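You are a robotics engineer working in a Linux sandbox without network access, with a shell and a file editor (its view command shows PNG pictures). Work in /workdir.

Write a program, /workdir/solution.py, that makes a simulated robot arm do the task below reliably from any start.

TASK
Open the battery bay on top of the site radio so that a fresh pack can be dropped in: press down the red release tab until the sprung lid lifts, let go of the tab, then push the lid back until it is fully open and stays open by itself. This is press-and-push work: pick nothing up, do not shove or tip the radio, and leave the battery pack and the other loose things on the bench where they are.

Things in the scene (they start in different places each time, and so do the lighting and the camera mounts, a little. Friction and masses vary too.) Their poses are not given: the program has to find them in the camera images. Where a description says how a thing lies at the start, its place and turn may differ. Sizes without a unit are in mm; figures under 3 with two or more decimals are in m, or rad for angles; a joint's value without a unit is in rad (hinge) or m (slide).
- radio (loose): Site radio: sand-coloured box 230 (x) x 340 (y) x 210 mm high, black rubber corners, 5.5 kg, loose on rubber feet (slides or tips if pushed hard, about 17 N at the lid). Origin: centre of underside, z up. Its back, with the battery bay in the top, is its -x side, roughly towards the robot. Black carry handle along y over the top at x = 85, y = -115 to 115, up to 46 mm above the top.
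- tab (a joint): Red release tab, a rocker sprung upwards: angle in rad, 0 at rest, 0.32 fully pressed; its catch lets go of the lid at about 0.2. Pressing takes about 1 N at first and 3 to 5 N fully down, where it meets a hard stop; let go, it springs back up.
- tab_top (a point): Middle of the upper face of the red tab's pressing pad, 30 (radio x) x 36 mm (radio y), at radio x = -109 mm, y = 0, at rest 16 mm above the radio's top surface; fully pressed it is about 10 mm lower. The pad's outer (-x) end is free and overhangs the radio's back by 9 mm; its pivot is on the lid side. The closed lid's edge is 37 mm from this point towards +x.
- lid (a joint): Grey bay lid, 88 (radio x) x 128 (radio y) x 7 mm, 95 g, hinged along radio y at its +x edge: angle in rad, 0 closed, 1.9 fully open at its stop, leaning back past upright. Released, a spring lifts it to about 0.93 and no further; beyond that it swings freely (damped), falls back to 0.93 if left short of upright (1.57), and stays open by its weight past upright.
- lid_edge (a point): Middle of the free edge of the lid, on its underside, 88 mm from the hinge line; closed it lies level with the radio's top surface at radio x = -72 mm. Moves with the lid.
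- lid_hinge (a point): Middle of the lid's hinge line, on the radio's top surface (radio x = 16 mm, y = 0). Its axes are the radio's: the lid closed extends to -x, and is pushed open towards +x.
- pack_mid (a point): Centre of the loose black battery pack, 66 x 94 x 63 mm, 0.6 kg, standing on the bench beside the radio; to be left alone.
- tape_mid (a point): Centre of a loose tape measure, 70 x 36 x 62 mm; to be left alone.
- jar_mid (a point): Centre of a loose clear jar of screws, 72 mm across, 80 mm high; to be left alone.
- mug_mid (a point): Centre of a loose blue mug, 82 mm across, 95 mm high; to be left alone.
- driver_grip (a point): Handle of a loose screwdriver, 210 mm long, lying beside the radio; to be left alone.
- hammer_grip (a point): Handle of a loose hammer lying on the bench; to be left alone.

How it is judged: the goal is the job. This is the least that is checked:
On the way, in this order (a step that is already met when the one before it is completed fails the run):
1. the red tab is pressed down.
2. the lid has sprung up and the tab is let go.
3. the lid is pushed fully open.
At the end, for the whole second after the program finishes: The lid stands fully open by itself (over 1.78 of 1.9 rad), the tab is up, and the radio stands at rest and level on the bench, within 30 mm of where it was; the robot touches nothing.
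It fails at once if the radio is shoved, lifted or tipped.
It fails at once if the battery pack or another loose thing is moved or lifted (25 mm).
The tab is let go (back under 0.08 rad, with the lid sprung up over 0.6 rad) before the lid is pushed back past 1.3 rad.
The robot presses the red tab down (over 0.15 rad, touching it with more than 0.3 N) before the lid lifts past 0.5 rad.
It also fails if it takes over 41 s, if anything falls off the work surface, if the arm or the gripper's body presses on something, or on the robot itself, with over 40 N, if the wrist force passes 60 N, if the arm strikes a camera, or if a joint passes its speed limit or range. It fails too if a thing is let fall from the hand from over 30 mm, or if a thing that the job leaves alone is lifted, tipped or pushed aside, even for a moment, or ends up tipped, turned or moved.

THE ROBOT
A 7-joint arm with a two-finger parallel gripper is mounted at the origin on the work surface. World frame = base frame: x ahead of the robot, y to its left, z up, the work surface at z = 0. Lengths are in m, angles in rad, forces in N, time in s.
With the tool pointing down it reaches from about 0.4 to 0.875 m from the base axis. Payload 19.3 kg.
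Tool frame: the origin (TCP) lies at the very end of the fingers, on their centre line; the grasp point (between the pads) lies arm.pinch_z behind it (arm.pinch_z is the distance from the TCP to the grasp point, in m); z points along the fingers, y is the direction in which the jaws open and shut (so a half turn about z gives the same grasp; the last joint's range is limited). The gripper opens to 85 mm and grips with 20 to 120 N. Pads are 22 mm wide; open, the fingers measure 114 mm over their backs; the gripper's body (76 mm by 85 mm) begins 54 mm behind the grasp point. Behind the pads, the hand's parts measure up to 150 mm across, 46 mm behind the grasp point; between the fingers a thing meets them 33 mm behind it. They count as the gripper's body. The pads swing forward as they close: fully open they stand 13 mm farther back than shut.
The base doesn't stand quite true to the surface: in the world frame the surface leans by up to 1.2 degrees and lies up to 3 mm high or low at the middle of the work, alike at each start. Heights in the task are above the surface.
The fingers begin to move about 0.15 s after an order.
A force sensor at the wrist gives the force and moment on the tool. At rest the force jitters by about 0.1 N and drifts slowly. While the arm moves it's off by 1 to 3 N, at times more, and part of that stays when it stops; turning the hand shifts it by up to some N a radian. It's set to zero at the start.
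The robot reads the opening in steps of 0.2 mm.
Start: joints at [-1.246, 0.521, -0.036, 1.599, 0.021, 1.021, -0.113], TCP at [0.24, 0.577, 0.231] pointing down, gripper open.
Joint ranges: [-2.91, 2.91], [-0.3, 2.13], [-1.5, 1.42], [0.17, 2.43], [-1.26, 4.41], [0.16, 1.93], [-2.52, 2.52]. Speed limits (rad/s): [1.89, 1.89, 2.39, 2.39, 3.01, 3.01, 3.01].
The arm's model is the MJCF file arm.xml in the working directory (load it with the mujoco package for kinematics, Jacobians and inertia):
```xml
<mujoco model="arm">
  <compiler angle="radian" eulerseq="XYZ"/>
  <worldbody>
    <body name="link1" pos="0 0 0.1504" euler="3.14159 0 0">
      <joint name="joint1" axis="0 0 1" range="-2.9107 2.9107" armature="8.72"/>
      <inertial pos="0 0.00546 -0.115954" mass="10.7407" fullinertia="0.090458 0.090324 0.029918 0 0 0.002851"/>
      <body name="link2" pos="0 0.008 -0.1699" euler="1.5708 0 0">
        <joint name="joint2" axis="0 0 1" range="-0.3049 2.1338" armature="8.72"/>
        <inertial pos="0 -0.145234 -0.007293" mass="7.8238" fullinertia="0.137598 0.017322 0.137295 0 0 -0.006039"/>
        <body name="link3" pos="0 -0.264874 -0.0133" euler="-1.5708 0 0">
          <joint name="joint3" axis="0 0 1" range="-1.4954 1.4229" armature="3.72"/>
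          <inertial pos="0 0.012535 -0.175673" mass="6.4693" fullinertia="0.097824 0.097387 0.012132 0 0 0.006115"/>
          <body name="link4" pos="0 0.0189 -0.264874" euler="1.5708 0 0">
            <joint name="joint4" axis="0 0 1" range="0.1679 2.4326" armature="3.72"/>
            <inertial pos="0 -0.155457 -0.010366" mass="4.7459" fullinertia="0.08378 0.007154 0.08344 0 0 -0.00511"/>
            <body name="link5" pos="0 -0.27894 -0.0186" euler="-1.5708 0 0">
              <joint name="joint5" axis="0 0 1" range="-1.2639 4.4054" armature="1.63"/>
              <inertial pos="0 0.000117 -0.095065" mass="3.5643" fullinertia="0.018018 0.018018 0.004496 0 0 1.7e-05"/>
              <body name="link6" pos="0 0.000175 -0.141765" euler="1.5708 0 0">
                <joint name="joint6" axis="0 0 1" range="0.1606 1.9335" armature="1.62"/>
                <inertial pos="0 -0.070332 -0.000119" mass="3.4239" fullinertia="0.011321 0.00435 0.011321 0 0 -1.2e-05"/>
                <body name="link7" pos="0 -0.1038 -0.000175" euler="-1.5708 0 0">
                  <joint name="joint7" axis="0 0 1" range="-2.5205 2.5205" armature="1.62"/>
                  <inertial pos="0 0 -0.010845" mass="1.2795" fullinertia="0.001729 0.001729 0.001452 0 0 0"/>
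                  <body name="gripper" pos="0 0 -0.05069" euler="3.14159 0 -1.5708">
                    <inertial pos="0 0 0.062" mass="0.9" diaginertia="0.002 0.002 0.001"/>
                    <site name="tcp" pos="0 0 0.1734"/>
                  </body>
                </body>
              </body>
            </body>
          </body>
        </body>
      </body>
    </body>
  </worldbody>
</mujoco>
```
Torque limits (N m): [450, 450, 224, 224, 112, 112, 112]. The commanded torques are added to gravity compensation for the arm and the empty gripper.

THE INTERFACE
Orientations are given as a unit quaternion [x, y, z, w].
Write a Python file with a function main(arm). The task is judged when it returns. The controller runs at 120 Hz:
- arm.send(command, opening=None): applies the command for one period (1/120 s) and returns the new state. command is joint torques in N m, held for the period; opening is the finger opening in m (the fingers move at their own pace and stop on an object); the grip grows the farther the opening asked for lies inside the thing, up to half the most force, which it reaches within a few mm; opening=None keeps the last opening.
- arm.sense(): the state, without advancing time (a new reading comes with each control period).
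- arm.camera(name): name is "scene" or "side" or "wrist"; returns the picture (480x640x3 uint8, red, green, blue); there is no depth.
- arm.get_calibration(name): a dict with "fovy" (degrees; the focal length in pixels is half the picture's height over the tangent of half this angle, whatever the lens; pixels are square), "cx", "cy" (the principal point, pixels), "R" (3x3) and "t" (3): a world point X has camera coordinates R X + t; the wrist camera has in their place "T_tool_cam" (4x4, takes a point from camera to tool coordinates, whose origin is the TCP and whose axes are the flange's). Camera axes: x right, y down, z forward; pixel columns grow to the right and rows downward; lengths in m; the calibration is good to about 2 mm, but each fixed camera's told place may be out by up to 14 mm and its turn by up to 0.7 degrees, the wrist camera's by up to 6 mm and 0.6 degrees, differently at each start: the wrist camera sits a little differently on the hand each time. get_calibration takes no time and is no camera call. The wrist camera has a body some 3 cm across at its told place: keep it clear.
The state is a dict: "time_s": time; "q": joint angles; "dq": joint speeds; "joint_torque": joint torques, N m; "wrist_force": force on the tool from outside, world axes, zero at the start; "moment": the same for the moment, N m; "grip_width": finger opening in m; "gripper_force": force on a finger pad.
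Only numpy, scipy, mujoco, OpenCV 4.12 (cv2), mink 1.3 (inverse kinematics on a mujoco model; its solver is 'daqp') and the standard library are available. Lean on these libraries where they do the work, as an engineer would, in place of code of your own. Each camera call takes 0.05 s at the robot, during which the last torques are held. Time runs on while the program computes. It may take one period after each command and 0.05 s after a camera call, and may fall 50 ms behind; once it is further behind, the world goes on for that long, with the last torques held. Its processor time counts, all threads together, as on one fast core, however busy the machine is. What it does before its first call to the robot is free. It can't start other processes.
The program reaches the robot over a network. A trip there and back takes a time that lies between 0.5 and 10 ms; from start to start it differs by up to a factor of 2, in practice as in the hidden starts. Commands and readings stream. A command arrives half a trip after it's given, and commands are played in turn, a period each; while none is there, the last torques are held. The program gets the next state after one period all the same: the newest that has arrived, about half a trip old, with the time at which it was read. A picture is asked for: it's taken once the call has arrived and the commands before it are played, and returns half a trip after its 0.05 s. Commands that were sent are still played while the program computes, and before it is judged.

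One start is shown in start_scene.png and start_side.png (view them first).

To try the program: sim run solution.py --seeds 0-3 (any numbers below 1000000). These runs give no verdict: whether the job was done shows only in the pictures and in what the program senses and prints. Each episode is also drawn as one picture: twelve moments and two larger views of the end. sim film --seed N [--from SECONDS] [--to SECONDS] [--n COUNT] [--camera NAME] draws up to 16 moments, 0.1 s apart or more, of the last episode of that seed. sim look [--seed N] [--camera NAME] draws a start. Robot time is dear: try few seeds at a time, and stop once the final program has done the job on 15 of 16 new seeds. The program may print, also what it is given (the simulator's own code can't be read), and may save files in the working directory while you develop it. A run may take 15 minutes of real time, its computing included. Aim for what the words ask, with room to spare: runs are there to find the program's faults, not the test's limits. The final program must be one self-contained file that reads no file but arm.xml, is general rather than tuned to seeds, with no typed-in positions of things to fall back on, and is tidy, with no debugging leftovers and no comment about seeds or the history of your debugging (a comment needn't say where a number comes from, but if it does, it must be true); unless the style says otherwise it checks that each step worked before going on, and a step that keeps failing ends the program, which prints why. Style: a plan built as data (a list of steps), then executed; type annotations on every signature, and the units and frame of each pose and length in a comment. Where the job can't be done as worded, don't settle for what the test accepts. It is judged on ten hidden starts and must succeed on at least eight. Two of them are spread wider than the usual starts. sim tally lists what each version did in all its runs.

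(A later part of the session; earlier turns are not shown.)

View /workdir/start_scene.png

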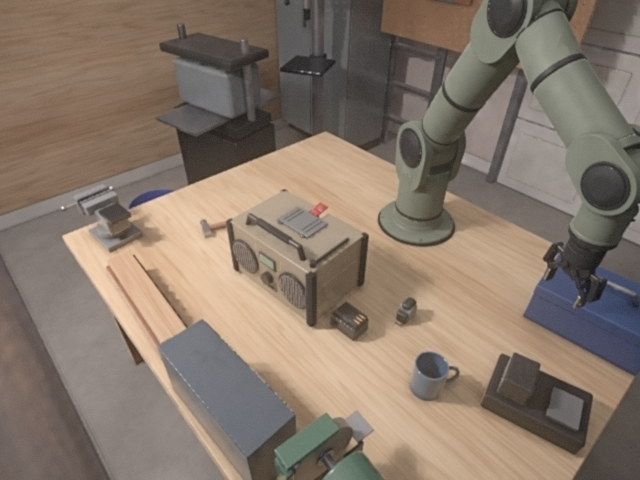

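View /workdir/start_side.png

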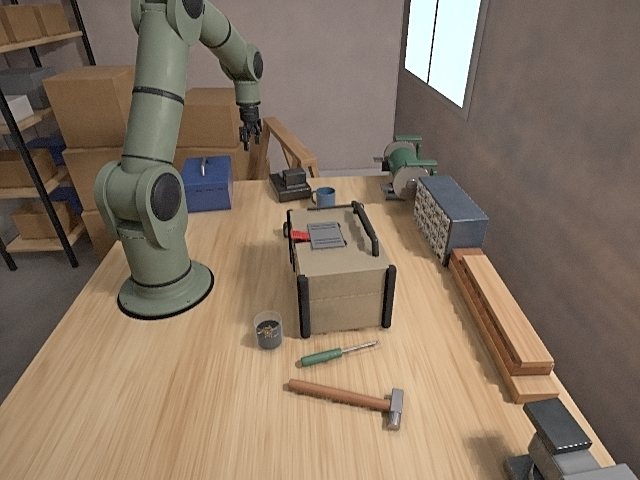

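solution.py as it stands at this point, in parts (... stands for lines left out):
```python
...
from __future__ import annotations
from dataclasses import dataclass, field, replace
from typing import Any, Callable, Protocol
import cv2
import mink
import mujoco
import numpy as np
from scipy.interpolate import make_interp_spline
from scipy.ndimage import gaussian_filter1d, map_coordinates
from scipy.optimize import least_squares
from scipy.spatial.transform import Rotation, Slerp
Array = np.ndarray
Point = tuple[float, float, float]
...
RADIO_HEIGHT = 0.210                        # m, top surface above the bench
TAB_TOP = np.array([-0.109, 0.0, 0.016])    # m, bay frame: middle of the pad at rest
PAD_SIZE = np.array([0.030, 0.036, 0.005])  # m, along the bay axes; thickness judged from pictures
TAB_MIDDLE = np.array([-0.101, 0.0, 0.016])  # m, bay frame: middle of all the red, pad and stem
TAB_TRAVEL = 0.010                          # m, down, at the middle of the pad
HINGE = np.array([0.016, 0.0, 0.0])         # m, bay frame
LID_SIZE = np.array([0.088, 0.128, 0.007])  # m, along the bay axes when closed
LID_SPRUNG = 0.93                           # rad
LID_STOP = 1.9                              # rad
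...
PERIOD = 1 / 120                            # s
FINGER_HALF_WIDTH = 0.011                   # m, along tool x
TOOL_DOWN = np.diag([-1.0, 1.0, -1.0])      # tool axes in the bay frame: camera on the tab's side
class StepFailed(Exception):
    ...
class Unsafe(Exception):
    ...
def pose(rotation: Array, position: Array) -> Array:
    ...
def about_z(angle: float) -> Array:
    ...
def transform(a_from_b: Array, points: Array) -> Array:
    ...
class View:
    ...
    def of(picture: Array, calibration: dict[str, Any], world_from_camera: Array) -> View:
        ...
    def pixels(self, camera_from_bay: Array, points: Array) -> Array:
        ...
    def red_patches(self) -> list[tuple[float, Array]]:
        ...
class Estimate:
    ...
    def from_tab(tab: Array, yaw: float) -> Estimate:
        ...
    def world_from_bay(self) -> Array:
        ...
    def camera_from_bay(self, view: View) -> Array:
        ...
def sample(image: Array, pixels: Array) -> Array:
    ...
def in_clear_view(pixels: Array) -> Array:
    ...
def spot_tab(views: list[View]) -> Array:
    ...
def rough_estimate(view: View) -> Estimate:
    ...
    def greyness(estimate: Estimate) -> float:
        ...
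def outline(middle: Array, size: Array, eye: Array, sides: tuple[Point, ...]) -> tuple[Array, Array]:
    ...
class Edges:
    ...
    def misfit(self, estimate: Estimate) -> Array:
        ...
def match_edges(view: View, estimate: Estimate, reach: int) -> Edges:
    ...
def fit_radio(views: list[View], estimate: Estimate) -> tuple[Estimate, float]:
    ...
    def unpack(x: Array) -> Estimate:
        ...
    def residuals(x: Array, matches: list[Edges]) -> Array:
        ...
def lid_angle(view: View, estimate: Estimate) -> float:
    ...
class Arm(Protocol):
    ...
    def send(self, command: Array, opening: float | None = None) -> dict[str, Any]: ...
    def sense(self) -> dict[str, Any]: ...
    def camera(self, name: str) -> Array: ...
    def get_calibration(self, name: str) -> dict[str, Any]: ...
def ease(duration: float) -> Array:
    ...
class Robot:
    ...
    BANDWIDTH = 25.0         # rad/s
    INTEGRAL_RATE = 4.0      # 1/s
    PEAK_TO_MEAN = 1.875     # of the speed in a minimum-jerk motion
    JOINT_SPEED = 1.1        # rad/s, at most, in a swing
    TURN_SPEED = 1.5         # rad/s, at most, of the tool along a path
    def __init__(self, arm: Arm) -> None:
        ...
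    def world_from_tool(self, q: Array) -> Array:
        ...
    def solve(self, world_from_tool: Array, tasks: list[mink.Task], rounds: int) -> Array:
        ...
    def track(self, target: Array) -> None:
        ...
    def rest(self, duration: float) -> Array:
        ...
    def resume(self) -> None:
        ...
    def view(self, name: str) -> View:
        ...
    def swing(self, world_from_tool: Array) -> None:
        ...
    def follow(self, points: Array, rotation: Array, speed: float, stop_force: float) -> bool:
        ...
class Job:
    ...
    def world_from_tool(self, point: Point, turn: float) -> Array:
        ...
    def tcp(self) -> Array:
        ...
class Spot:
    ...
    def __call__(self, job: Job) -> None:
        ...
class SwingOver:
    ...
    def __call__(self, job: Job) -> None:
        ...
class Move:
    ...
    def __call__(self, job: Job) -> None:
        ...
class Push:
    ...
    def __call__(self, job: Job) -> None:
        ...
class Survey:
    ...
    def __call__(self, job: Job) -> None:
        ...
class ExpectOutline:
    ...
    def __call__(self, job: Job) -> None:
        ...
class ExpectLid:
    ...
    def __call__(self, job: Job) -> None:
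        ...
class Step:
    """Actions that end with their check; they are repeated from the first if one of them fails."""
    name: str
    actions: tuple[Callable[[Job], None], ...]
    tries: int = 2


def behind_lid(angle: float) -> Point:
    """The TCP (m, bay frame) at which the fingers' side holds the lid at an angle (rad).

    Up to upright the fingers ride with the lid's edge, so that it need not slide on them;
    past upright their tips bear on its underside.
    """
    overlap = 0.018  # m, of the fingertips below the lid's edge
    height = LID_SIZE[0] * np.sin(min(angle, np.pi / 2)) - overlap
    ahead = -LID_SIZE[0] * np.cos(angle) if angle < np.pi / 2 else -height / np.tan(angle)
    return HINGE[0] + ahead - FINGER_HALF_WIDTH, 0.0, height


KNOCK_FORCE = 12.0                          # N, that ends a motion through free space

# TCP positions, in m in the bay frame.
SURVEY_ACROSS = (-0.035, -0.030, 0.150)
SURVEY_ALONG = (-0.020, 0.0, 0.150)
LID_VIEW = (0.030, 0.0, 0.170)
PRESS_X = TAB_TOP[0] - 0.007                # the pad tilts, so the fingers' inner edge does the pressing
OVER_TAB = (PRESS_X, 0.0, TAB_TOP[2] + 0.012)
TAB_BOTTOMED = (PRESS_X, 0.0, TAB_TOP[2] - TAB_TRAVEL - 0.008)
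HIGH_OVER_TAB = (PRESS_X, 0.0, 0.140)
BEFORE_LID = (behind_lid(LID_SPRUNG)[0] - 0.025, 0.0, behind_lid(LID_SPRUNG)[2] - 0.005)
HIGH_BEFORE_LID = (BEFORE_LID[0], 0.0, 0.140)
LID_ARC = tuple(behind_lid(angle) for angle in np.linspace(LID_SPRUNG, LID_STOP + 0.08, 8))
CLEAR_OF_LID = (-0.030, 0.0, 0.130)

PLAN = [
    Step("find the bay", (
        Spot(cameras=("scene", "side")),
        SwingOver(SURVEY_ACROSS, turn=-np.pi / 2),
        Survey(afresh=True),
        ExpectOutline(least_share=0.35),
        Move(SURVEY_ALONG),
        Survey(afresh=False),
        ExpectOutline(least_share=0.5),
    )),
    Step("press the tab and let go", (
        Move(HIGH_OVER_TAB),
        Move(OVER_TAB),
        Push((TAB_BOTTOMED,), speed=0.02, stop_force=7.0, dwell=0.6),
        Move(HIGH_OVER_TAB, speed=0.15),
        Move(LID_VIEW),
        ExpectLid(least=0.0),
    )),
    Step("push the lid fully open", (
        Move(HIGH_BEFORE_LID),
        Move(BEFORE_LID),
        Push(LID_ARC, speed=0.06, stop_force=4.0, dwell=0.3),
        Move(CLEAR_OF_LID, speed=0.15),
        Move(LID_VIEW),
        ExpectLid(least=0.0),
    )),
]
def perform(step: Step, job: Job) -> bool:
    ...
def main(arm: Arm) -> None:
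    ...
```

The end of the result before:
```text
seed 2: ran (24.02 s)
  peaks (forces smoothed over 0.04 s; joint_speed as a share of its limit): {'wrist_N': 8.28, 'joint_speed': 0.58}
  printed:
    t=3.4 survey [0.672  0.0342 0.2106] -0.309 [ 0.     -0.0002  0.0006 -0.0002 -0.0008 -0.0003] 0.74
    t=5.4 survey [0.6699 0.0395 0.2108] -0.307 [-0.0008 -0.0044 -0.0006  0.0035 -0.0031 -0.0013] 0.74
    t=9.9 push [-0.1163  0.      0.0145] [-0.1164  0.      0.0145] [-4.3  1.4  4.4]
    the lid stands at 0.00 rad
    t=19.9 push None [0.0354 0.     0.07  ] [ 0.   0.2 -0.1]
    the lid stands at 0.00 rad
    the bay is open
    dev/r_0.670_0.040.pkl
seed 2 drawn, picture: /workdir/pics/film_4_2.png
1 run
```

```bash
cd /workdir; cat > dev/a.py <<'E'
import sys,pickle; sys.path.insert(0,'.')
from solution import *
np.set_printoptions(precision=2,suppress=True,linewidth=200)
m=mujoco.MjModel.from_xml_path('arm.xml');d=mujoco.MjData(m)
def fk(q):
    d.qpos[:]=q; mujoco.mj_kinematics(m,d); return pose(d.site_xmat[0].reshape(3,3),d.site_xpos[0])
def load(f):
    D=pickle.load(open(f,'rb')); e=Estimate(*D['est']); L=D['log']
    P=transform(np.linalg.inv(e.world_from_bay()),np.array([fk(q)[:3,3] for q in L[:,1:8]]))*1000
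    F=L[:,8:11]@about_z(e.yaw)
    return D,e,L[:,0],P,F
if __name__=='__main__':
    D,e,t,P,F=load(sys.argv[1])
    for a,b,k in eval(sys.argv[2]):
        i=(t>a)&(t<b); print(np.c_[t,P,F][i][::k])
    I=[p[1][...,::-1] for p in D['pics'] if p[0]=='wrist']
    cv2.imwrite('m1.png',np.vstack([np.hstack(I[:2]),np.hstack(I[-2:])]))
E
python dev/a.py dev/r_0.670_0.040.pkl "[(8.6,10.9,5),(15.5,20,12)]"
```

View /workdir/m1.png

View /workdir/pics/film_4_2.png

```text
[[   8.61 -116.      0.02   25.52    0.33   -0.33   -0.31]
 [   8.65 -116.      0.     25.08    0.45   -0.34    0.18]
 [   8.69 -115.98   -0.     24.6     0.32   -0.28   -0.06]
 [   8.73 -115.97   -0.     24.09    0.6    -0.15   -0.83]
 [   8.78 -115.99    0.01   23.54    0.4    -0.56   -0.11]
 [   8.82 -116.     -0.     22.96    0.71   -0.57    0.15]
 [   8.86 -116.01    0.     22.32    0.     -0.14    0.11]
 [   8.9  -116.02   -0.     21.68    0.26    0.26    0.28]
 [   8.94 -116.03    0.02   21.02   -1.21    0.05    1.58]
 [   8.98 -116.15    0.02   20.34   -1.57    0.04    2.42]
 [   9.03 -116.21    0.01   19.62   -2.41   -0.45    2.2 ]
 [   9.07 -116.21    0.03   18.88   -1.86   -0.26    2.54]
 [   9.11 -116.2     0.03   18.1    -2.47   -0.03    2.89]
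 [   9.15 -116.19    0.02   17.3    -2.03   -0.54    2.92]
 [   9.19 -116.18    0.02   16.47   -2.63    0.08    2.73]
 [   9.23 -116.21    0.03   15.65   -3.18    0.35    3.15]
 [   9.28 -116.25    0.03   14.83   -4.27   -0.      4.24]
 [   9.32 -116.48    0.06   14.25   -7.1    -0.12    5.65]
 [   9.36 -116.54    0.05   14.35   -1.82   -0.2     3.58]
 [   9.4  -116.39    0.02   14.52   -3.57    0.07    3.96]
 [   9.44 -116.34    0.04   14.61   -3.33   -0.18    3.71]
 [   9.48 -116.35    0.04   14.59   -3.67   -0.19    3.58]
 [   9.53 -116.34    0.02   14.59   -3.5    -0.4     3.56]
 [   9.57 -116.35    0.04   14.59   -3.59   -0.29    3.85]
 [   9.61 -116.35    0.04   14.58   -3.92   -0.3     3.96]
 [   9.65 -116.37    0.05   14.56   -3.52   -0.36    3.87]
 [   9.69 -116.35    0.04   14.56   -4.08   -0.33    4.11]
 [   9.73 -116.35    0.03   14.55   -4.25   -0.38    4.2 ]
 [   9.78 -116.38    0.04   14.54   -3.77   -0.18    3.99]
 [   9.82 -116.36    0.03   14.54   -4.79    0.01    4.41]
 [   9.86 -116.35    0.05   14.54   -4.41   -0.18    4.43]
 [   9.9  -116.36    0.03   14.53   -4.5    -0.01    4.65]
 [   9.94 -116.36    0.03   14.51   -4.94   -0.14    4.54]
 [   9.98 -116.37    0.04   14.51   -4.91   -0.23    4.89]
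 [  10.03 -116.37    0.03   14.51   -5.05    0.09    4.96]
 [  10.07 -116.35    0.03   14.53   -4.97   -0.25    4.83]
 [  10.11 -116.35    0.04   14.53   -5.01   -0.04    4.58]
 [  10.15 -116.34    0.02   14.59   -4.09   -0.14    3.58]
 [  10.19 -116.26    0.03   14.81   -2.09   -0.46    1.73]
 [  10.23 -116.04    0.     15.29   -0.19   -0.66    0.42]
 [  10.28 -115.83    0.02   16.15    0.75   -0.35   -0.29]
 [  10.32 -115.74    0.     17.41    0.98   -0.27   -0.82]
 [  10.36 -115.78    0.02   19.12    0.72   -0.47   -0.09]
 [  10.4  -115.87    0.01   21.3    -0.19   -0.04   -0.67]
 [  10.44 -115.97   -0.02   23.96    0.06   -0.09   -0.75]
 [  10.48 -116.05   -0.01   27.17   -0.55   -0.27   -0.9 ]
 [  10.53 -116.09   -0.     30.86    0.29    0.38   -0.94]
 [  10.57 -116.1     0.     35.04    0.22    0.04   -1.66]
 [  10.61 -116.11    0.01   39.69    0.67   -0.43   -1.47]
 [  10.65 -116.12    0.01   44.73    0.87    0.92   -1.49]
 [  10.69 -116.12    0.     50.12    0.55    1.94   -0.41]
 [  10.73 -116.13    0.02   55.8    -0.16   -0.1    -0.71]
 [  10.78 -116.12    0.04   61.73    0.64    0.44   -0.26]
 [  10.82 -116.13    0.04   67.83    0.27   -0.98    0.26]
 [  10.86 -116.13    0.05   74.03   -0.05   -0.69    0.98]]
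[[ 15.51 -72.59   0.02  81.67  -1.41   0.38   0.06]
 [ 15.61 -72.62   0.02  64.53   0.08  -0.95  -0.03]
 [ 15.71 -72.64  -0.01  53.03   0.15   0.36  -1.06]
 [ 15.81 -72.62  -0.01  48.22  -0.17   0.49  -0.64]
 [ 15.91 -72.63   0.01  47.46  -0.07   0.65   0.12]
 [ 16.01 -72.6    0.    47.36  -0.09   0.08   0.22]
 [ 16.11 -72.6   -0.01  47.43  -0.26  -0.07   0.4 ]
 [ 16.21 -72.56   0.01  47.45  -0.01   0.37   0.21]
 [ 16.31 -72.28  -0.01  47.39   0.     0.02   0.36]
 [ 16.41 -71.64   0.02  47.27   0.15   0.12   0.  ]
 [ 16.51 -70.55  -0.    47.05   0.34  -0.2    0.2 ]
 [ 16.61 -68.99  -0.02  46.75  -0.26   0.17  -0.06]
 [ 16.71 -66.96  -0.    46.53  -0.36  -0.39  -0.19]
 [ 16.81 -64.42  -0.02  46.52   0.12  -0.57  -0.02]
 [ 16.91 -61.49   0.    46.77   0.43  -0.72   1.18]
 [ 17.01 -58.2   -0.01  47.5    0.72   0.17  -0.53]
 [ 17.11 -54.61   0.01  48.79  -0.16   0.55  -0.24]
 [ 17.21 -50.76  -0.01  50.66  -0.85   0.2   -0.59]
 [ 17.31 -46.7   -0.02  53.11  -0.08   0.26   0.4 ]
 [ 17.41 -42.37   0.02  55.94  -0.33   0.8   -0.28]
 [ 17.51 -37.73   0.02  58.87   0.04  -0.15  -0.77]
 [ 17.61 -32.68   0.02  61.54   0.71  -0.13   0.96]
 [ 17.71 -27.25   0.03  63.89   0.25  -0.67  -0.48]
 [ 17.81 -21.56  -0.02  65.91   0.2    0.42   0.06]
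 [ 17.91 -15.81   0.02  67.5   -0.13  -0.63   0.49]
 [ 18.01  -9.99   0.02  68.73  -0.11  -0.75   0.6 ]
 [ 18.11  -4.26   0.01  69.49   0.19   0.63  -0.13]
 [ 18.21   1.34   0.01  69.94   0.92  -0.25  -0.04]
 [ 18.31   6.62  -0.01  70.04   0.33   0.53   0.37]
 [ 18.41  11.62  -0.02  70.     0.06   0.24  -0.35]
 [ 18.51  16.14   0.01  69.99   0.41   1.01  -0.69]
 [ 18.61  20.25   0.03  70.01  -0.2   -0.18  -0.01]
 [ 18.71  23.88  -0.03  70.01   0.12   0.21   0.16]
 [ 18.81  26.99   0.01  70.04   0.41   0.44   0.3 ]
 [ 18.91  29.57  -0.    70.03   0.75   0.27  -0.42]
 [ 19.01  31.61  -0.04  70.01  -0.19   0.08  -0.73]
 [ 19.11  33.17   0.01  70.01   0.51  -0.03   0.21]
 [ 19.21  34.22   0.01  70.01  -0.12   0.18   0.15]
 [ 19.31  34.89  -0.01  69.99   0.17   0.15  -0.13]
 [ 19.41  35.25  -0.02  70.02   0.13   0.01  -0.21]
 [ 19.51  35.36  -0.01  69.99   0.1    0.03  -0.1 ]
 [ 19.61  35.39  -0.    70.01   0.02   0.02  -0.05]
 [ 19.71  35.36   0.04  70.01   0.05  -0.1    0.05]
 [ 19.81  35.37   0.02  70.03   0.01   0.19  -0.03]
 [ 19.91  35.36  -0.01  69.97   0.07  -0.09  -0.44]]
```

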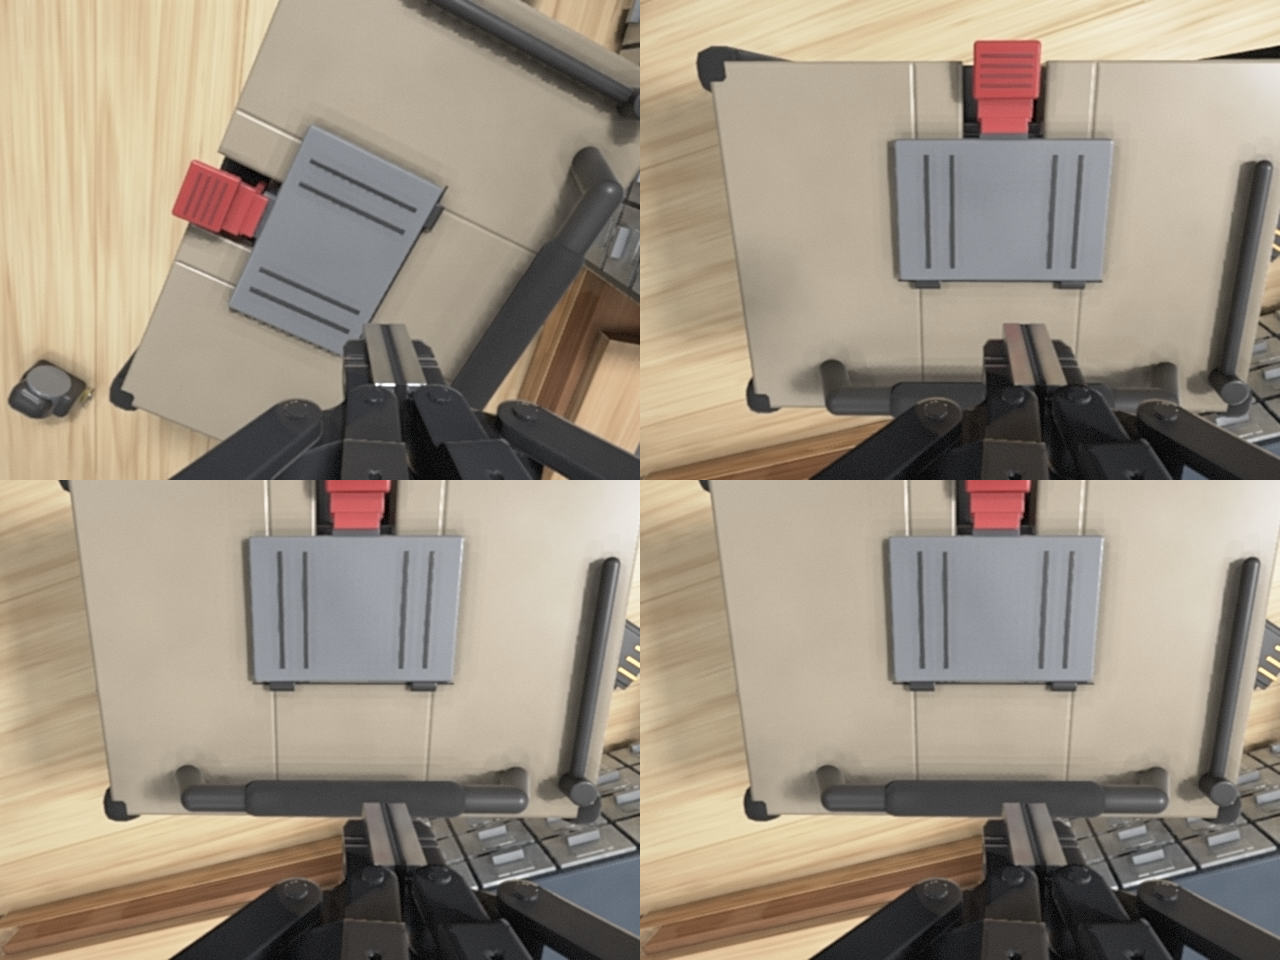

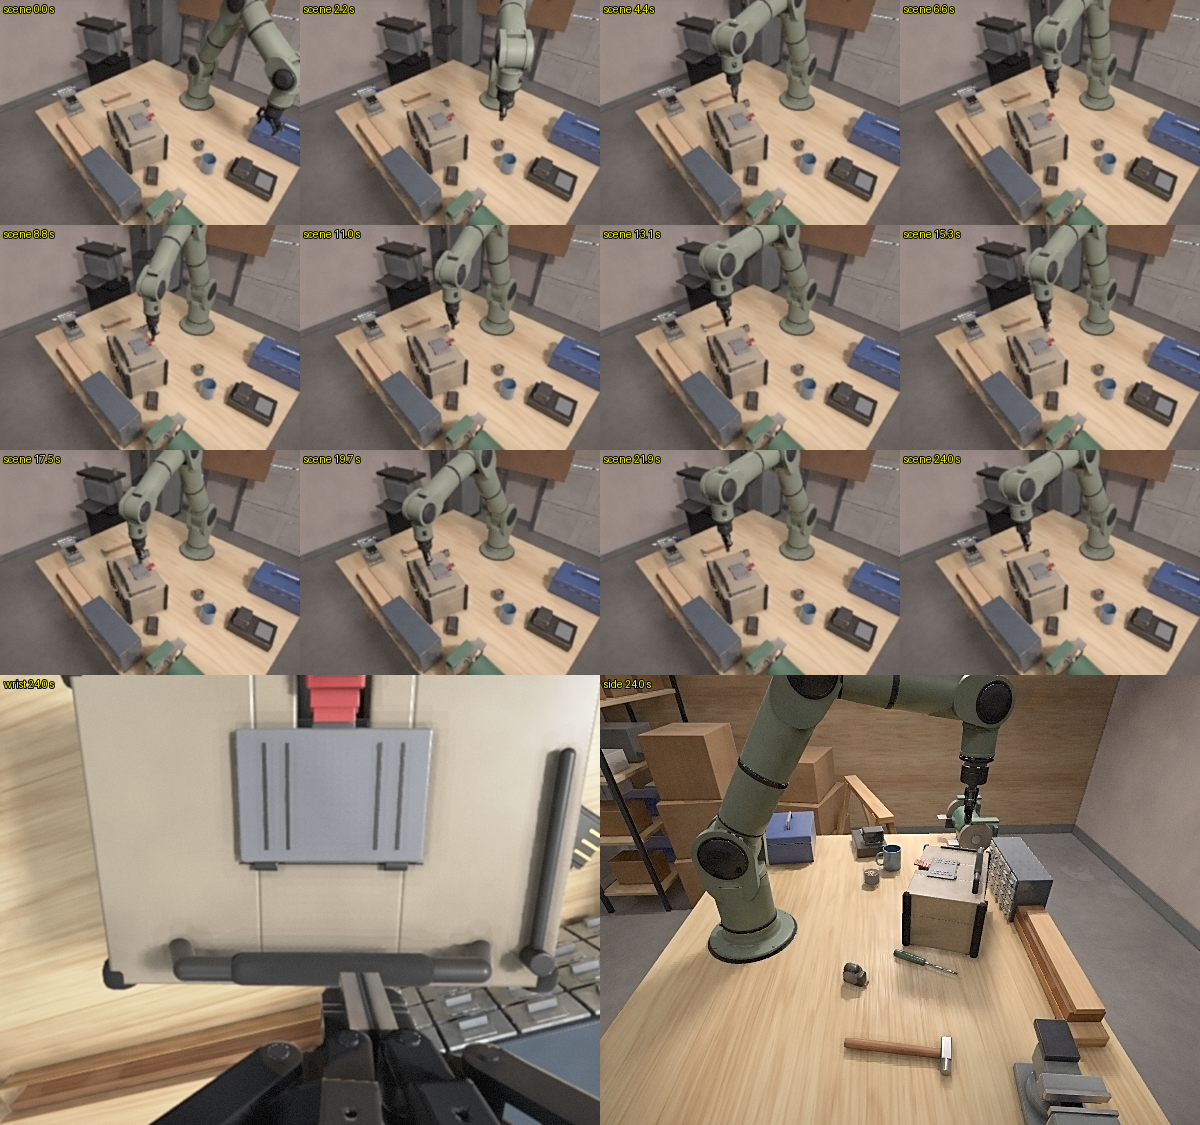

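```bash
cd /workdir; sim film --seed 2 --from 8.8 --to 10.4 --n 4 --camera side;  sim film --seed 2 --from 8.8 --to 9.7 --n 4 --camera wrist
```

```text
picture: /workdir/pics/part_0_2.png
picture: /workdir/pics/part_1_2.png
```

View /workdir/pics/part_0_2.png

View /workdir/pics/part_1_2.png

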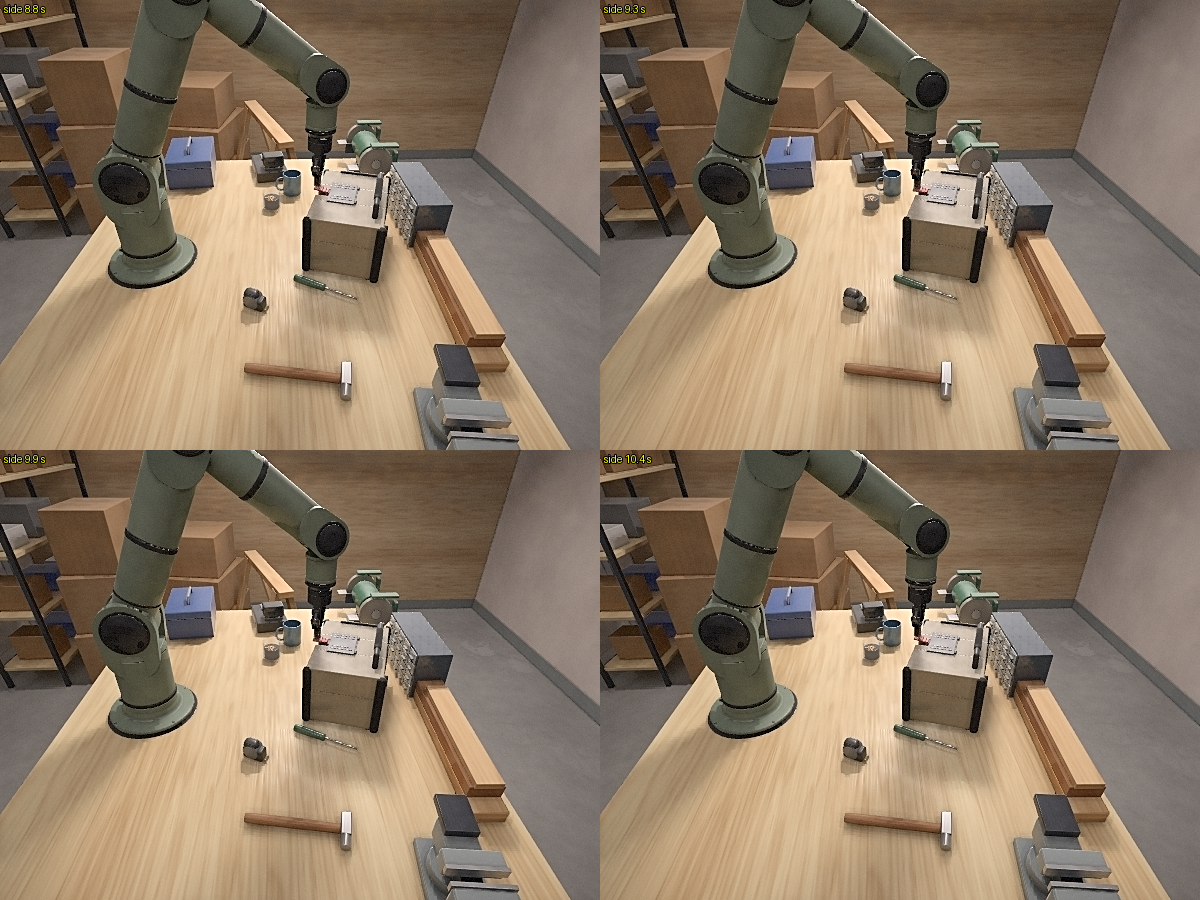

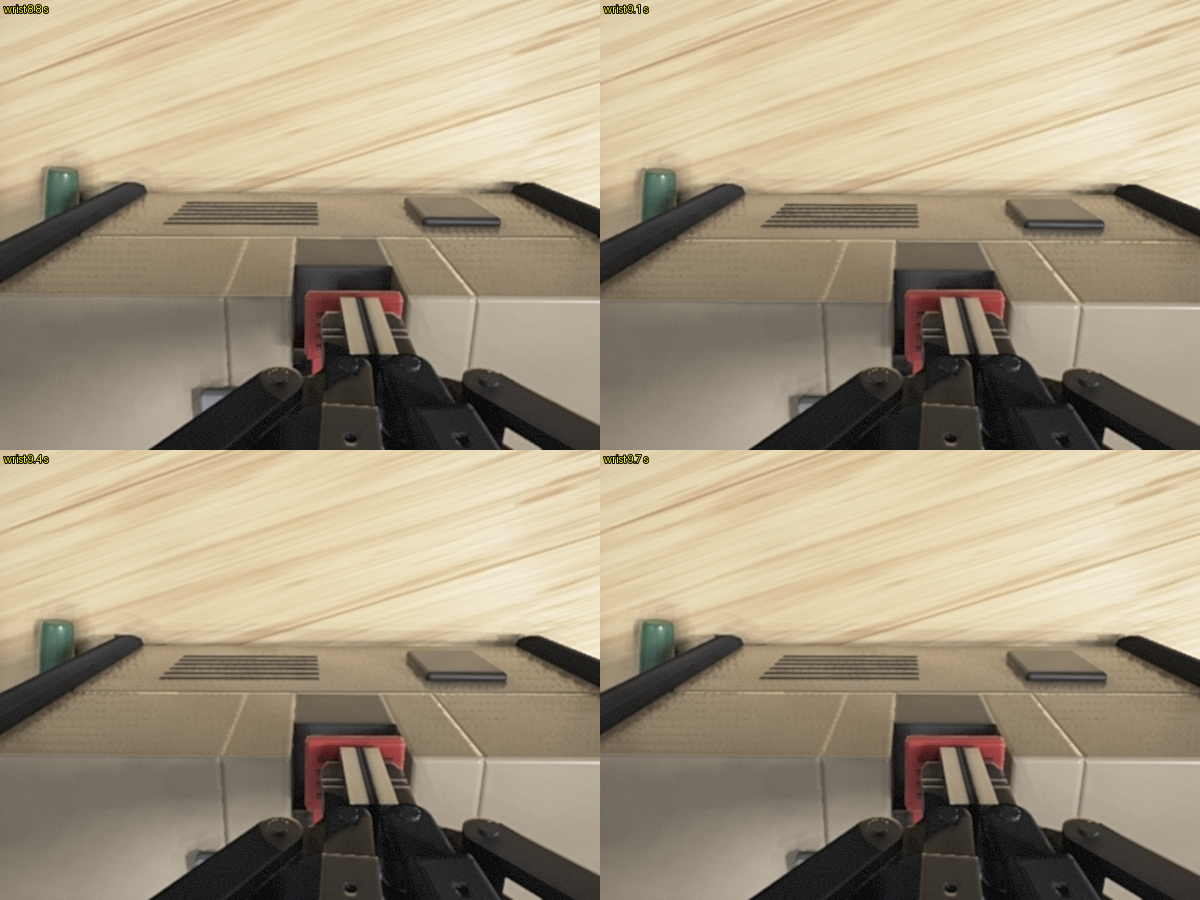

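```bash
cd /workdir; cat > dev/v2.py <<'E'
import sys,pickle,time; sys.path.insert(0,'.')
from solution import *
np.set_printoptions(precision=4,suppress=True)
D=pickle.load(open('dev/s_0.575_-0.058.pkl','rb')); c=D['cal']
V=[View.of(i,c,T@c['T_tool_cam']) for T,i in D['w']]
e=rough_estimate(V[3]);e,s=fit_radio([V[3]],e);e,s=fit_radio([V[3],V[0],V[1]],e)
G=[cv2.GaussianBlur(i[...,0].astype(np.float32),(0,0),.7) for T,i in D['w']]
def sweep(cx,z0,hx,hy):
  x,y=np.meshgrid(np.linspace(-hx,hx,60),np.linspace(-hy,hy,60)); R=[]
  for z in np.arange(z0-.008,z0+.008,.0005):
    for t in np.arange(-.4,.4,.02):
        P=np.stack([cx+x,y,z-t*x],-1)
        S=[sample(G[k],V[k].pixels(e.camera_from_bay(V[k]),P)).ravel() for k in (0,1,3)]
        R.append((np.corrcoef(S).sum(),z,t))
  print(np.array(sorted(R)[-4:]))
sweep(-.109,.016,.013,.016); sweep(-.028,.007,.04,.06)
O=[cv2.resize(D['w'][k][1][y-70:y+70,x-70:x+70,::-1],None,fx=5,fy=5,interpolation=2) for k,x,y in((3,330,235),(1,365,240))]
cv2.imwrite('m1.png',np.hstack(O))
E
python dev/v2.py
```

View /workdir/m1.png

```text
[[8.851  0.016  0.14  ]
 [8.8518 0.016  0.12  ]
 [8.8518 0.0165 0.12  ]
 [8.8538 0.0165 0.14  ]]
[[ 5.0926  0.011  -0.14  ]
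 [ 5.0966  0.0105 -0.18  ]
 [ 5.1011  0.0105 -0.16  ]
 [ 5.1025  0.011  -0.16  ]]
```

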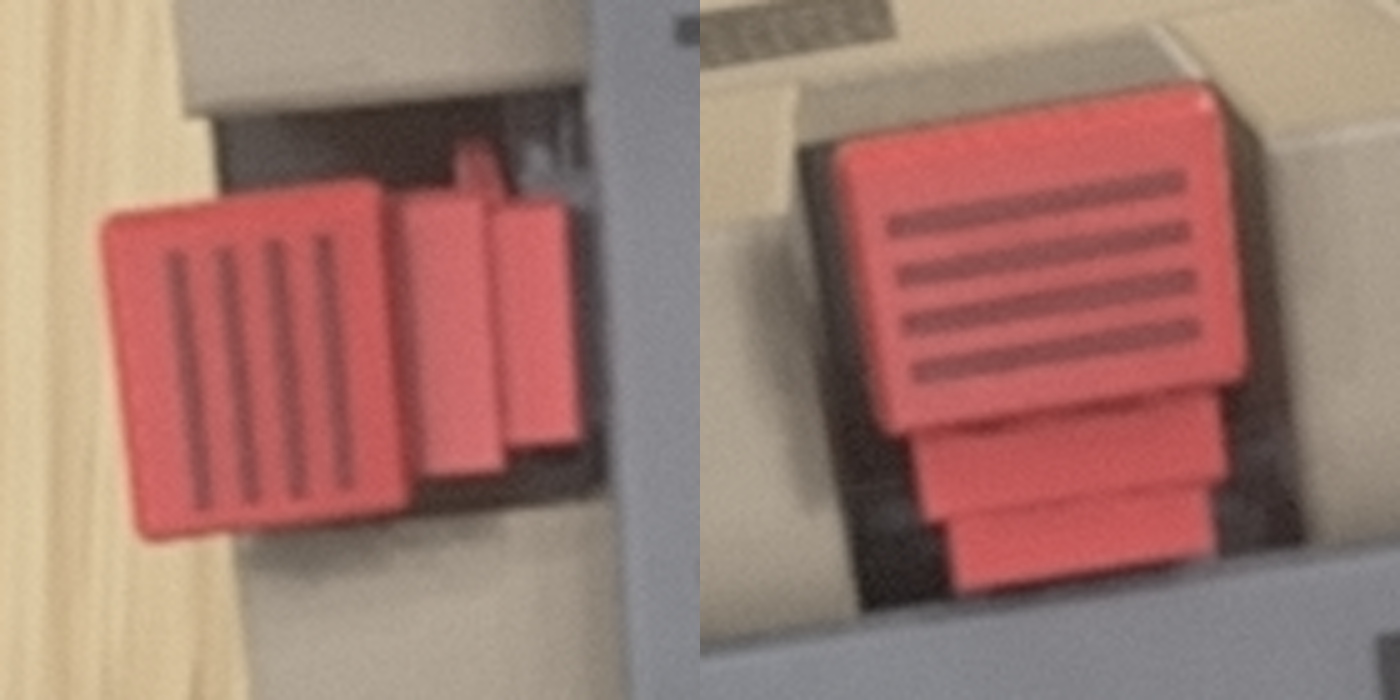

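```bash
cd /workdir; python - <<'E'
s=open('solution.py').read()
a=s.index("PRESS_X ="); b=s.index("BEFORE_LID =")
s=s[:a]+'''OVER_TAB = over_tab(0.014)
TAB_BOTTOMED = over_tab(-TAB_TRAVEL - 0.010)
HIGH_OVER_TAB = (OVER_TAB[0], 0.0, 0.140)
'''+s[b:]
s=s.replace('''def behind_lid(''','''def over_tab(height: float) -> Point:
    """The TCP (m, bay frame) on the pressing line, at a height (m) above the middle of the pad.

    The pad swings outwards as it sinks, and would bind under fingers that came straight down,
    so the line slants outwards with it. The fingers cover its free half, where the lever is long.
    """
    slant = 0.5  # m outwards for each m down
    return TAB_TOP[0] - FINGER_HALF_WIDTH - 0.002 + slant * height, 0.0, TAB_TOP[2] + height


def behind_lid(''')
s=s.replace("stop_force=7.0, dwell=0.6),\n","stop_force=8.0, dwell=0.6),\n        Move(OVER_TAB, speed=0.06),\n")
open('solution.py','w').write(s)
E
cat solution.py dev/rec_tail.py > dev/rec.py; sim run dev/rec.py --seeds 2;python dev/a.py $(ls -t dev/r_*|head -1) "[(8.6,11.4,6),(16.8,21.5,10)]"
```

View /workdir/m1.png

```text
seed 2: ran (25.04 s)
  peaks (forces smoothed over 0.04 s; joint_speed as a share of its limit): {'wrist_N': 7.75, 'joint_speed': 0.58}
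  printed:
    t=3.4 survey [0.672  0.0342 0.2106] -0.309 [ 0.     -0.0002  0.0006 -0.0002 -0.0008 -0.0003] 0.74
    t=5.4 survey [0.6699 0.0395 0.2108] -0.307 [-0.0008 -0.0044 -0.0006  0.0035 -0.0031 -0.0013] 0.74
    t=10.3 push [-0.1239  0.0001  0.0129] [-0.124   0.0001  0.0129] [-4.4  1.4  3.9]
    the lid stands at 0.00 rad
    t=20.9 push None [ 0.0354 -0.      0.07  ] [-0.1 -0.4 -0.1]
    the lid stands at 0.00 rad
    the bay is open
    dev/r_0.670_0.040.pkl
seed 2 drawn, picture: /workdir/pics/film_5_2.png
1 run
[[   8.61 -115.87    0.02   28.29    0.34   -0.33   -0.29]
 [   8.66 -116.04    0.     27.92    0.48   -0.15   -0.19]
 [   8.71 -116.23   -0.     27.53    0.33   -0.31   -0.48]
 [   8.76 -116.45    0.02   27.08    0.22    0.07   -0.44]
 [   8.81 -116.7     0.     26.59    0.69   -0.57    0.15]
 [   8.86 -116.98    0.     26.06    0.08   -0.13    0.1 ]
 [   8.91 -117.26    0.     25.5     0.17   -0.07    0.08]
 [   8.96 -117.55    0.02   24.94   -0.08    0.05   -0.17]
 [   9.01 -117.84   -0.02   24.31   -0.31   -0.08    0.34]
 [   9.06 -118.16   -0.     23.65    0.22   -0.1     0.36]
 [   9.11 -118.51   -0.01   22.96    0.05   -0.1     0.14]
 [   9.16 -118.87   -0.01   22.22    0.56   -0.59   -0.38]
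 [   9.21 -119.25   -0.01   21.47    0.38   -0.11   -0.65]
 [   9.26 -119.63    0.01   20.72    0.21    0.1     0.48]
 [   9.31 -120.06    0.02   19.97   -0.53   -0.02    1.89]
 [   9.36 -120.53    0.02   19.17   -1.25    0.22    2.85]
 [   9.41 -121.02    0.03   18.34   -2.49    0.33    2.82]
 [   9.46 -121.53    0.04   17.46   -2.71   -0.05    3.56]
 [   9.51 -122.06    0.04   16.56   -3.91   -0.81    3.2 ]
 [   9.56 -122.48    0.04   15.7    -2.79   -0.14    3.36]
 [   9.61 -122.88    0.05   14.82   -3.98   -0.31    3.96]
 [   9.66 -123.35    0.06   13.92   -4.19   -0.08    5.19]
 [   9.71 -123.83    0.05   13.03   -5.27   -0.18    5.78]
 [   9.76 -124.16    0.05   12.61   -4.1    -0.19    3.72]
 [   9.81 -124.04    0.06   12.8    -3.65   -0.1     3.64]
 [   9.86 -123.96    0.06   12.94   -3.96    0.15    3.85]
 [   9.91 -123.95    0.05   12.96   -4.01    0.04    3.63]
 [   9.96 -123.94    0.04   12.95   -4.2     0.13    3.97]
 [  10.01 -123.96    0.07   12.92   -4.4     0.17    3.86]
 [  10.06 -123.96    0.06   12.92   -4.25    0.23    4.22]
 [  10.11 -123.96    0.06   12.92   -4.45    0.19    3.85]
 [  10.16 -123.96    0.05   12.93   -4.29    0.2     3.88]
 [  10.21 -123.96    0.06   12.9    -4.58    0.03    3.95]
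 [  10.26 -123.97    0.06   12.89   -4.59   -0.23    4.04]
 [  10.31 -123.96    0.05   12.9    -4.54    0.02    3.99]
 [  10.36 -123.96    0.07   12.9    -4.29   -0.06    4.08]
 [  10.41 -123.97    0.03   12.88   -4.91    0.12    4.27]
 [  10.46 -123.97    0.05   12.87   -4.99    0.04    4.35]
 [  10.51 -123.96    0.06   12.88   -4.97    0.18    4.24]
 [  10.56 -123.94    0.05   12.9    -4.15    0.12    3.04]
 [  10.61 -123.65    0.05   13.37   -4.36   -0.2     2.81]
 [  10.66 -123.05    0.04   14.4    -2.86    0.66    1.74]
 [  10.71 -122.04    0.02   16.07   -1.31    1.03    1.18]
 [  10.76 -120.79    0.01   18.25   -0.69    0.28    0.1 ]
 [  10.81 -119.37    0.     20.77    0.25    0.05   -0.  ]
 [  10.86 -118.01   -0.01   23.34    0.01   -0.47    0.83]
 [  10.91 -116.81   -0.04   25.73    0.51   -0.37    0.88]
 [  10.96 -115.9    -0.05   27.65    0.9    -0.32    0.91]
 [  11.01 -115.3    -0.05   28.98    0.69   -0.43    0.9 ]
 [  11.06 -114.99   -0.03   29.69    0.26   -0.12    0.53]
 [  11.11 -114.92   -0.02   29.92   -0.04   -0.13    0.31]
 [  11.16 -114.9    -0.01   30.02    0.08    0.16    0.17]
 [  11.21 -114.91   -0.02   30.05    0.23   -0.13    0.11]
 [  11.26 -114.94   -0.01   30.04    0.03   -0.05    0.14]
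 [  11.31 -114.95   -0.     30.03    0.12    0.17    0.31]
 [  11.36 -114.97    0.     30.05    0.03   -0.17   -0.22]]
[[ 16.81 -72.65  -0.02  48.85   0.08  -0.45  -1.21]
 [ 16.89 -72.64  -0.03  47.57  -0.16  -0.44   0.06]
 [ 16.98 -72.65  -0.    47.35   0.08  -0.19  -0.17]
 [ 17.06 -72.61  -0.02  47.38   0.23  -0.1    0.23]
 [ 17.14 -72.61  -0.02  47.4    0.22  -0.04  -0.13]
 [ 17.23 -72.55   0.    47.45  -0.15   0.15   0.06]
 [ 17.31 -72.35   0.01  47.43   0.01   0.1    0.04]
 [ 17.39 -71.92  -0.02  47.34  -0.23   0.21   0.1 ]
 [ 17.48 -71.24   0.02  47.18   0.09  -0.25  -0.71]
 [ 17.56 -70.22   0.05  47.     0.05   0.33   0.12]
 [ 17.64 -68.88   0.02  46.74  -0.23  -0.4    0.31]
 [ 17.73 -67.16   0.02  46.54  -0.05  -0.33  -0.39]
 [ 17.81 -65.13  -0.    46.49  -0.14   0.23   0.1 ]
 [ 17.89 -62.75  -0.01  46.62  -0.23  -0.38  -0.23]
 [ 17.98 -60.16   0.03  47.03  -0.66  -0.24   0.2 ]
 [ 18.06 -57.34   0.03  47.74   0.18  -0.15   0.17]
 [ 18.14 -54.29  -0.    48.93   0.17   0.42  -0.4 ]
 [ 18.23 -51.07  -0.    50.5    0.89   0.2   -0.11]
 [ 18.31 -47.72  -0.01  52.46   0.27   0.5    0.18]
 [ 18.39 -44.22  -0.02  54.71   0.52  -0.85  -0.24]
 [ 18.48 -40.46  -0.01  57.18   0.36   0.67   0.04]
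 [ 18.56 -36.5    0.01  59.56  -0.21   0.57  -0.34]
 [ 18.64 -32.22   0.03  61.76   0.02   0.49   0.37]
 [ 18.73 -27.72  -0.02  63.69   0.72   0.45   0.27]
 [ 18.81 -23.03   0.01  65.4    0.39   0.19   0.35]
 [ 18.89 -18.23  -0.02  66.87   0.38   0.23  -0.91]
 [ 18.98 -13.41  -0.    68.05  -0.03   0.63  -0.78]
 [ 19.06  -8.54  -0.02  68.95  -0.39  -0.43   0.04]
 [ 19.14  -3.75   0.01  69.56   0.72  -0.41  -0.29]
 [ 19.23   0.88   0.01  69.92   0.41  -0.48   0.74]
 [ 19.31   5.34  -0.01  70.02   0.41  -0.27   0.01]
 [ 19.39   9.57   0.01  70.05   0.01   0.42  -0.55]
 [ 19.48  13.54   0.02  70.01  -0.23  -0.09   0.07]
 [ 19.56  17.23   0.03  70.01   0.51  -0.08  -0.57]
 [ 19.64  20.58   0.01  70.01   0.67  -0.6   -0.2 ]
 [ 19.73  23.62  -0.03  69.99   0.35  -0.83   0.32]
 [ 19.81  26.26  -0.    70.01   0.05   0.25  -0.  ]
 [ 19.89  28.55  -0.03  70.01  -0.73   0.08  -0.31]
 [ 19.98  30.47  -0.05  70.01   0.24  -0.3    0.04]
 [ 20.06  32.01  -0.03  70.01  -0.13   0.04   0.03]
 [ 20.14  33.26  -0.    70.01   0.18   0.31  -0.11]
 [ 20.23  34.17   0.01  70.03   0.19   0.36  -0.49]
 [ 20.31  34.78   0.03  70.01   0.12  -0.01   0.05]
 [ 20.39  35.14   0.03  70.01   0.07   0.03  -0.28]
 [ 20.48  35.28   0.04  69.96   0.12  -0.13  -0.14]
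 [ 20.56  35.35   0.01  70.     0.16   0.03  -0.09]
 [ 20.64  35.35  -0.    70.     0.07  -0.11  -0.37]
 [ 20.73  35.39  -0.01  70.04   0.01   0.09  -0.26]
 [ 20.81  35.38  -0.01  70.     0.03  -0.17  -0.28]
 [ 20.89  35.35   0.    69.98  -0.06   0.01  -0.23]
 [ 20.98  35.36   0.    70.01   0.16  -0.18   0.2 ]
 [ 21.06  35.33   0.03  69.99  -0.03   0.37  -0.1 ]
 [ 21.14  35.32   0.03  70.04   0.06   0.19  -0.61]
 [ 21.23  34.58  -0.03  70.73  -0.74   0.11  -0.46]
 [ 21.31  32.23   0.    72.87   0.28   1.28  -0.69]
 [ 21.39  27.84   0.04  76.89   0.72   0.33  -1.15]
 [ 21.48  21.48  -0.02  82.77   0.9   -0.51  -0.37]]
```

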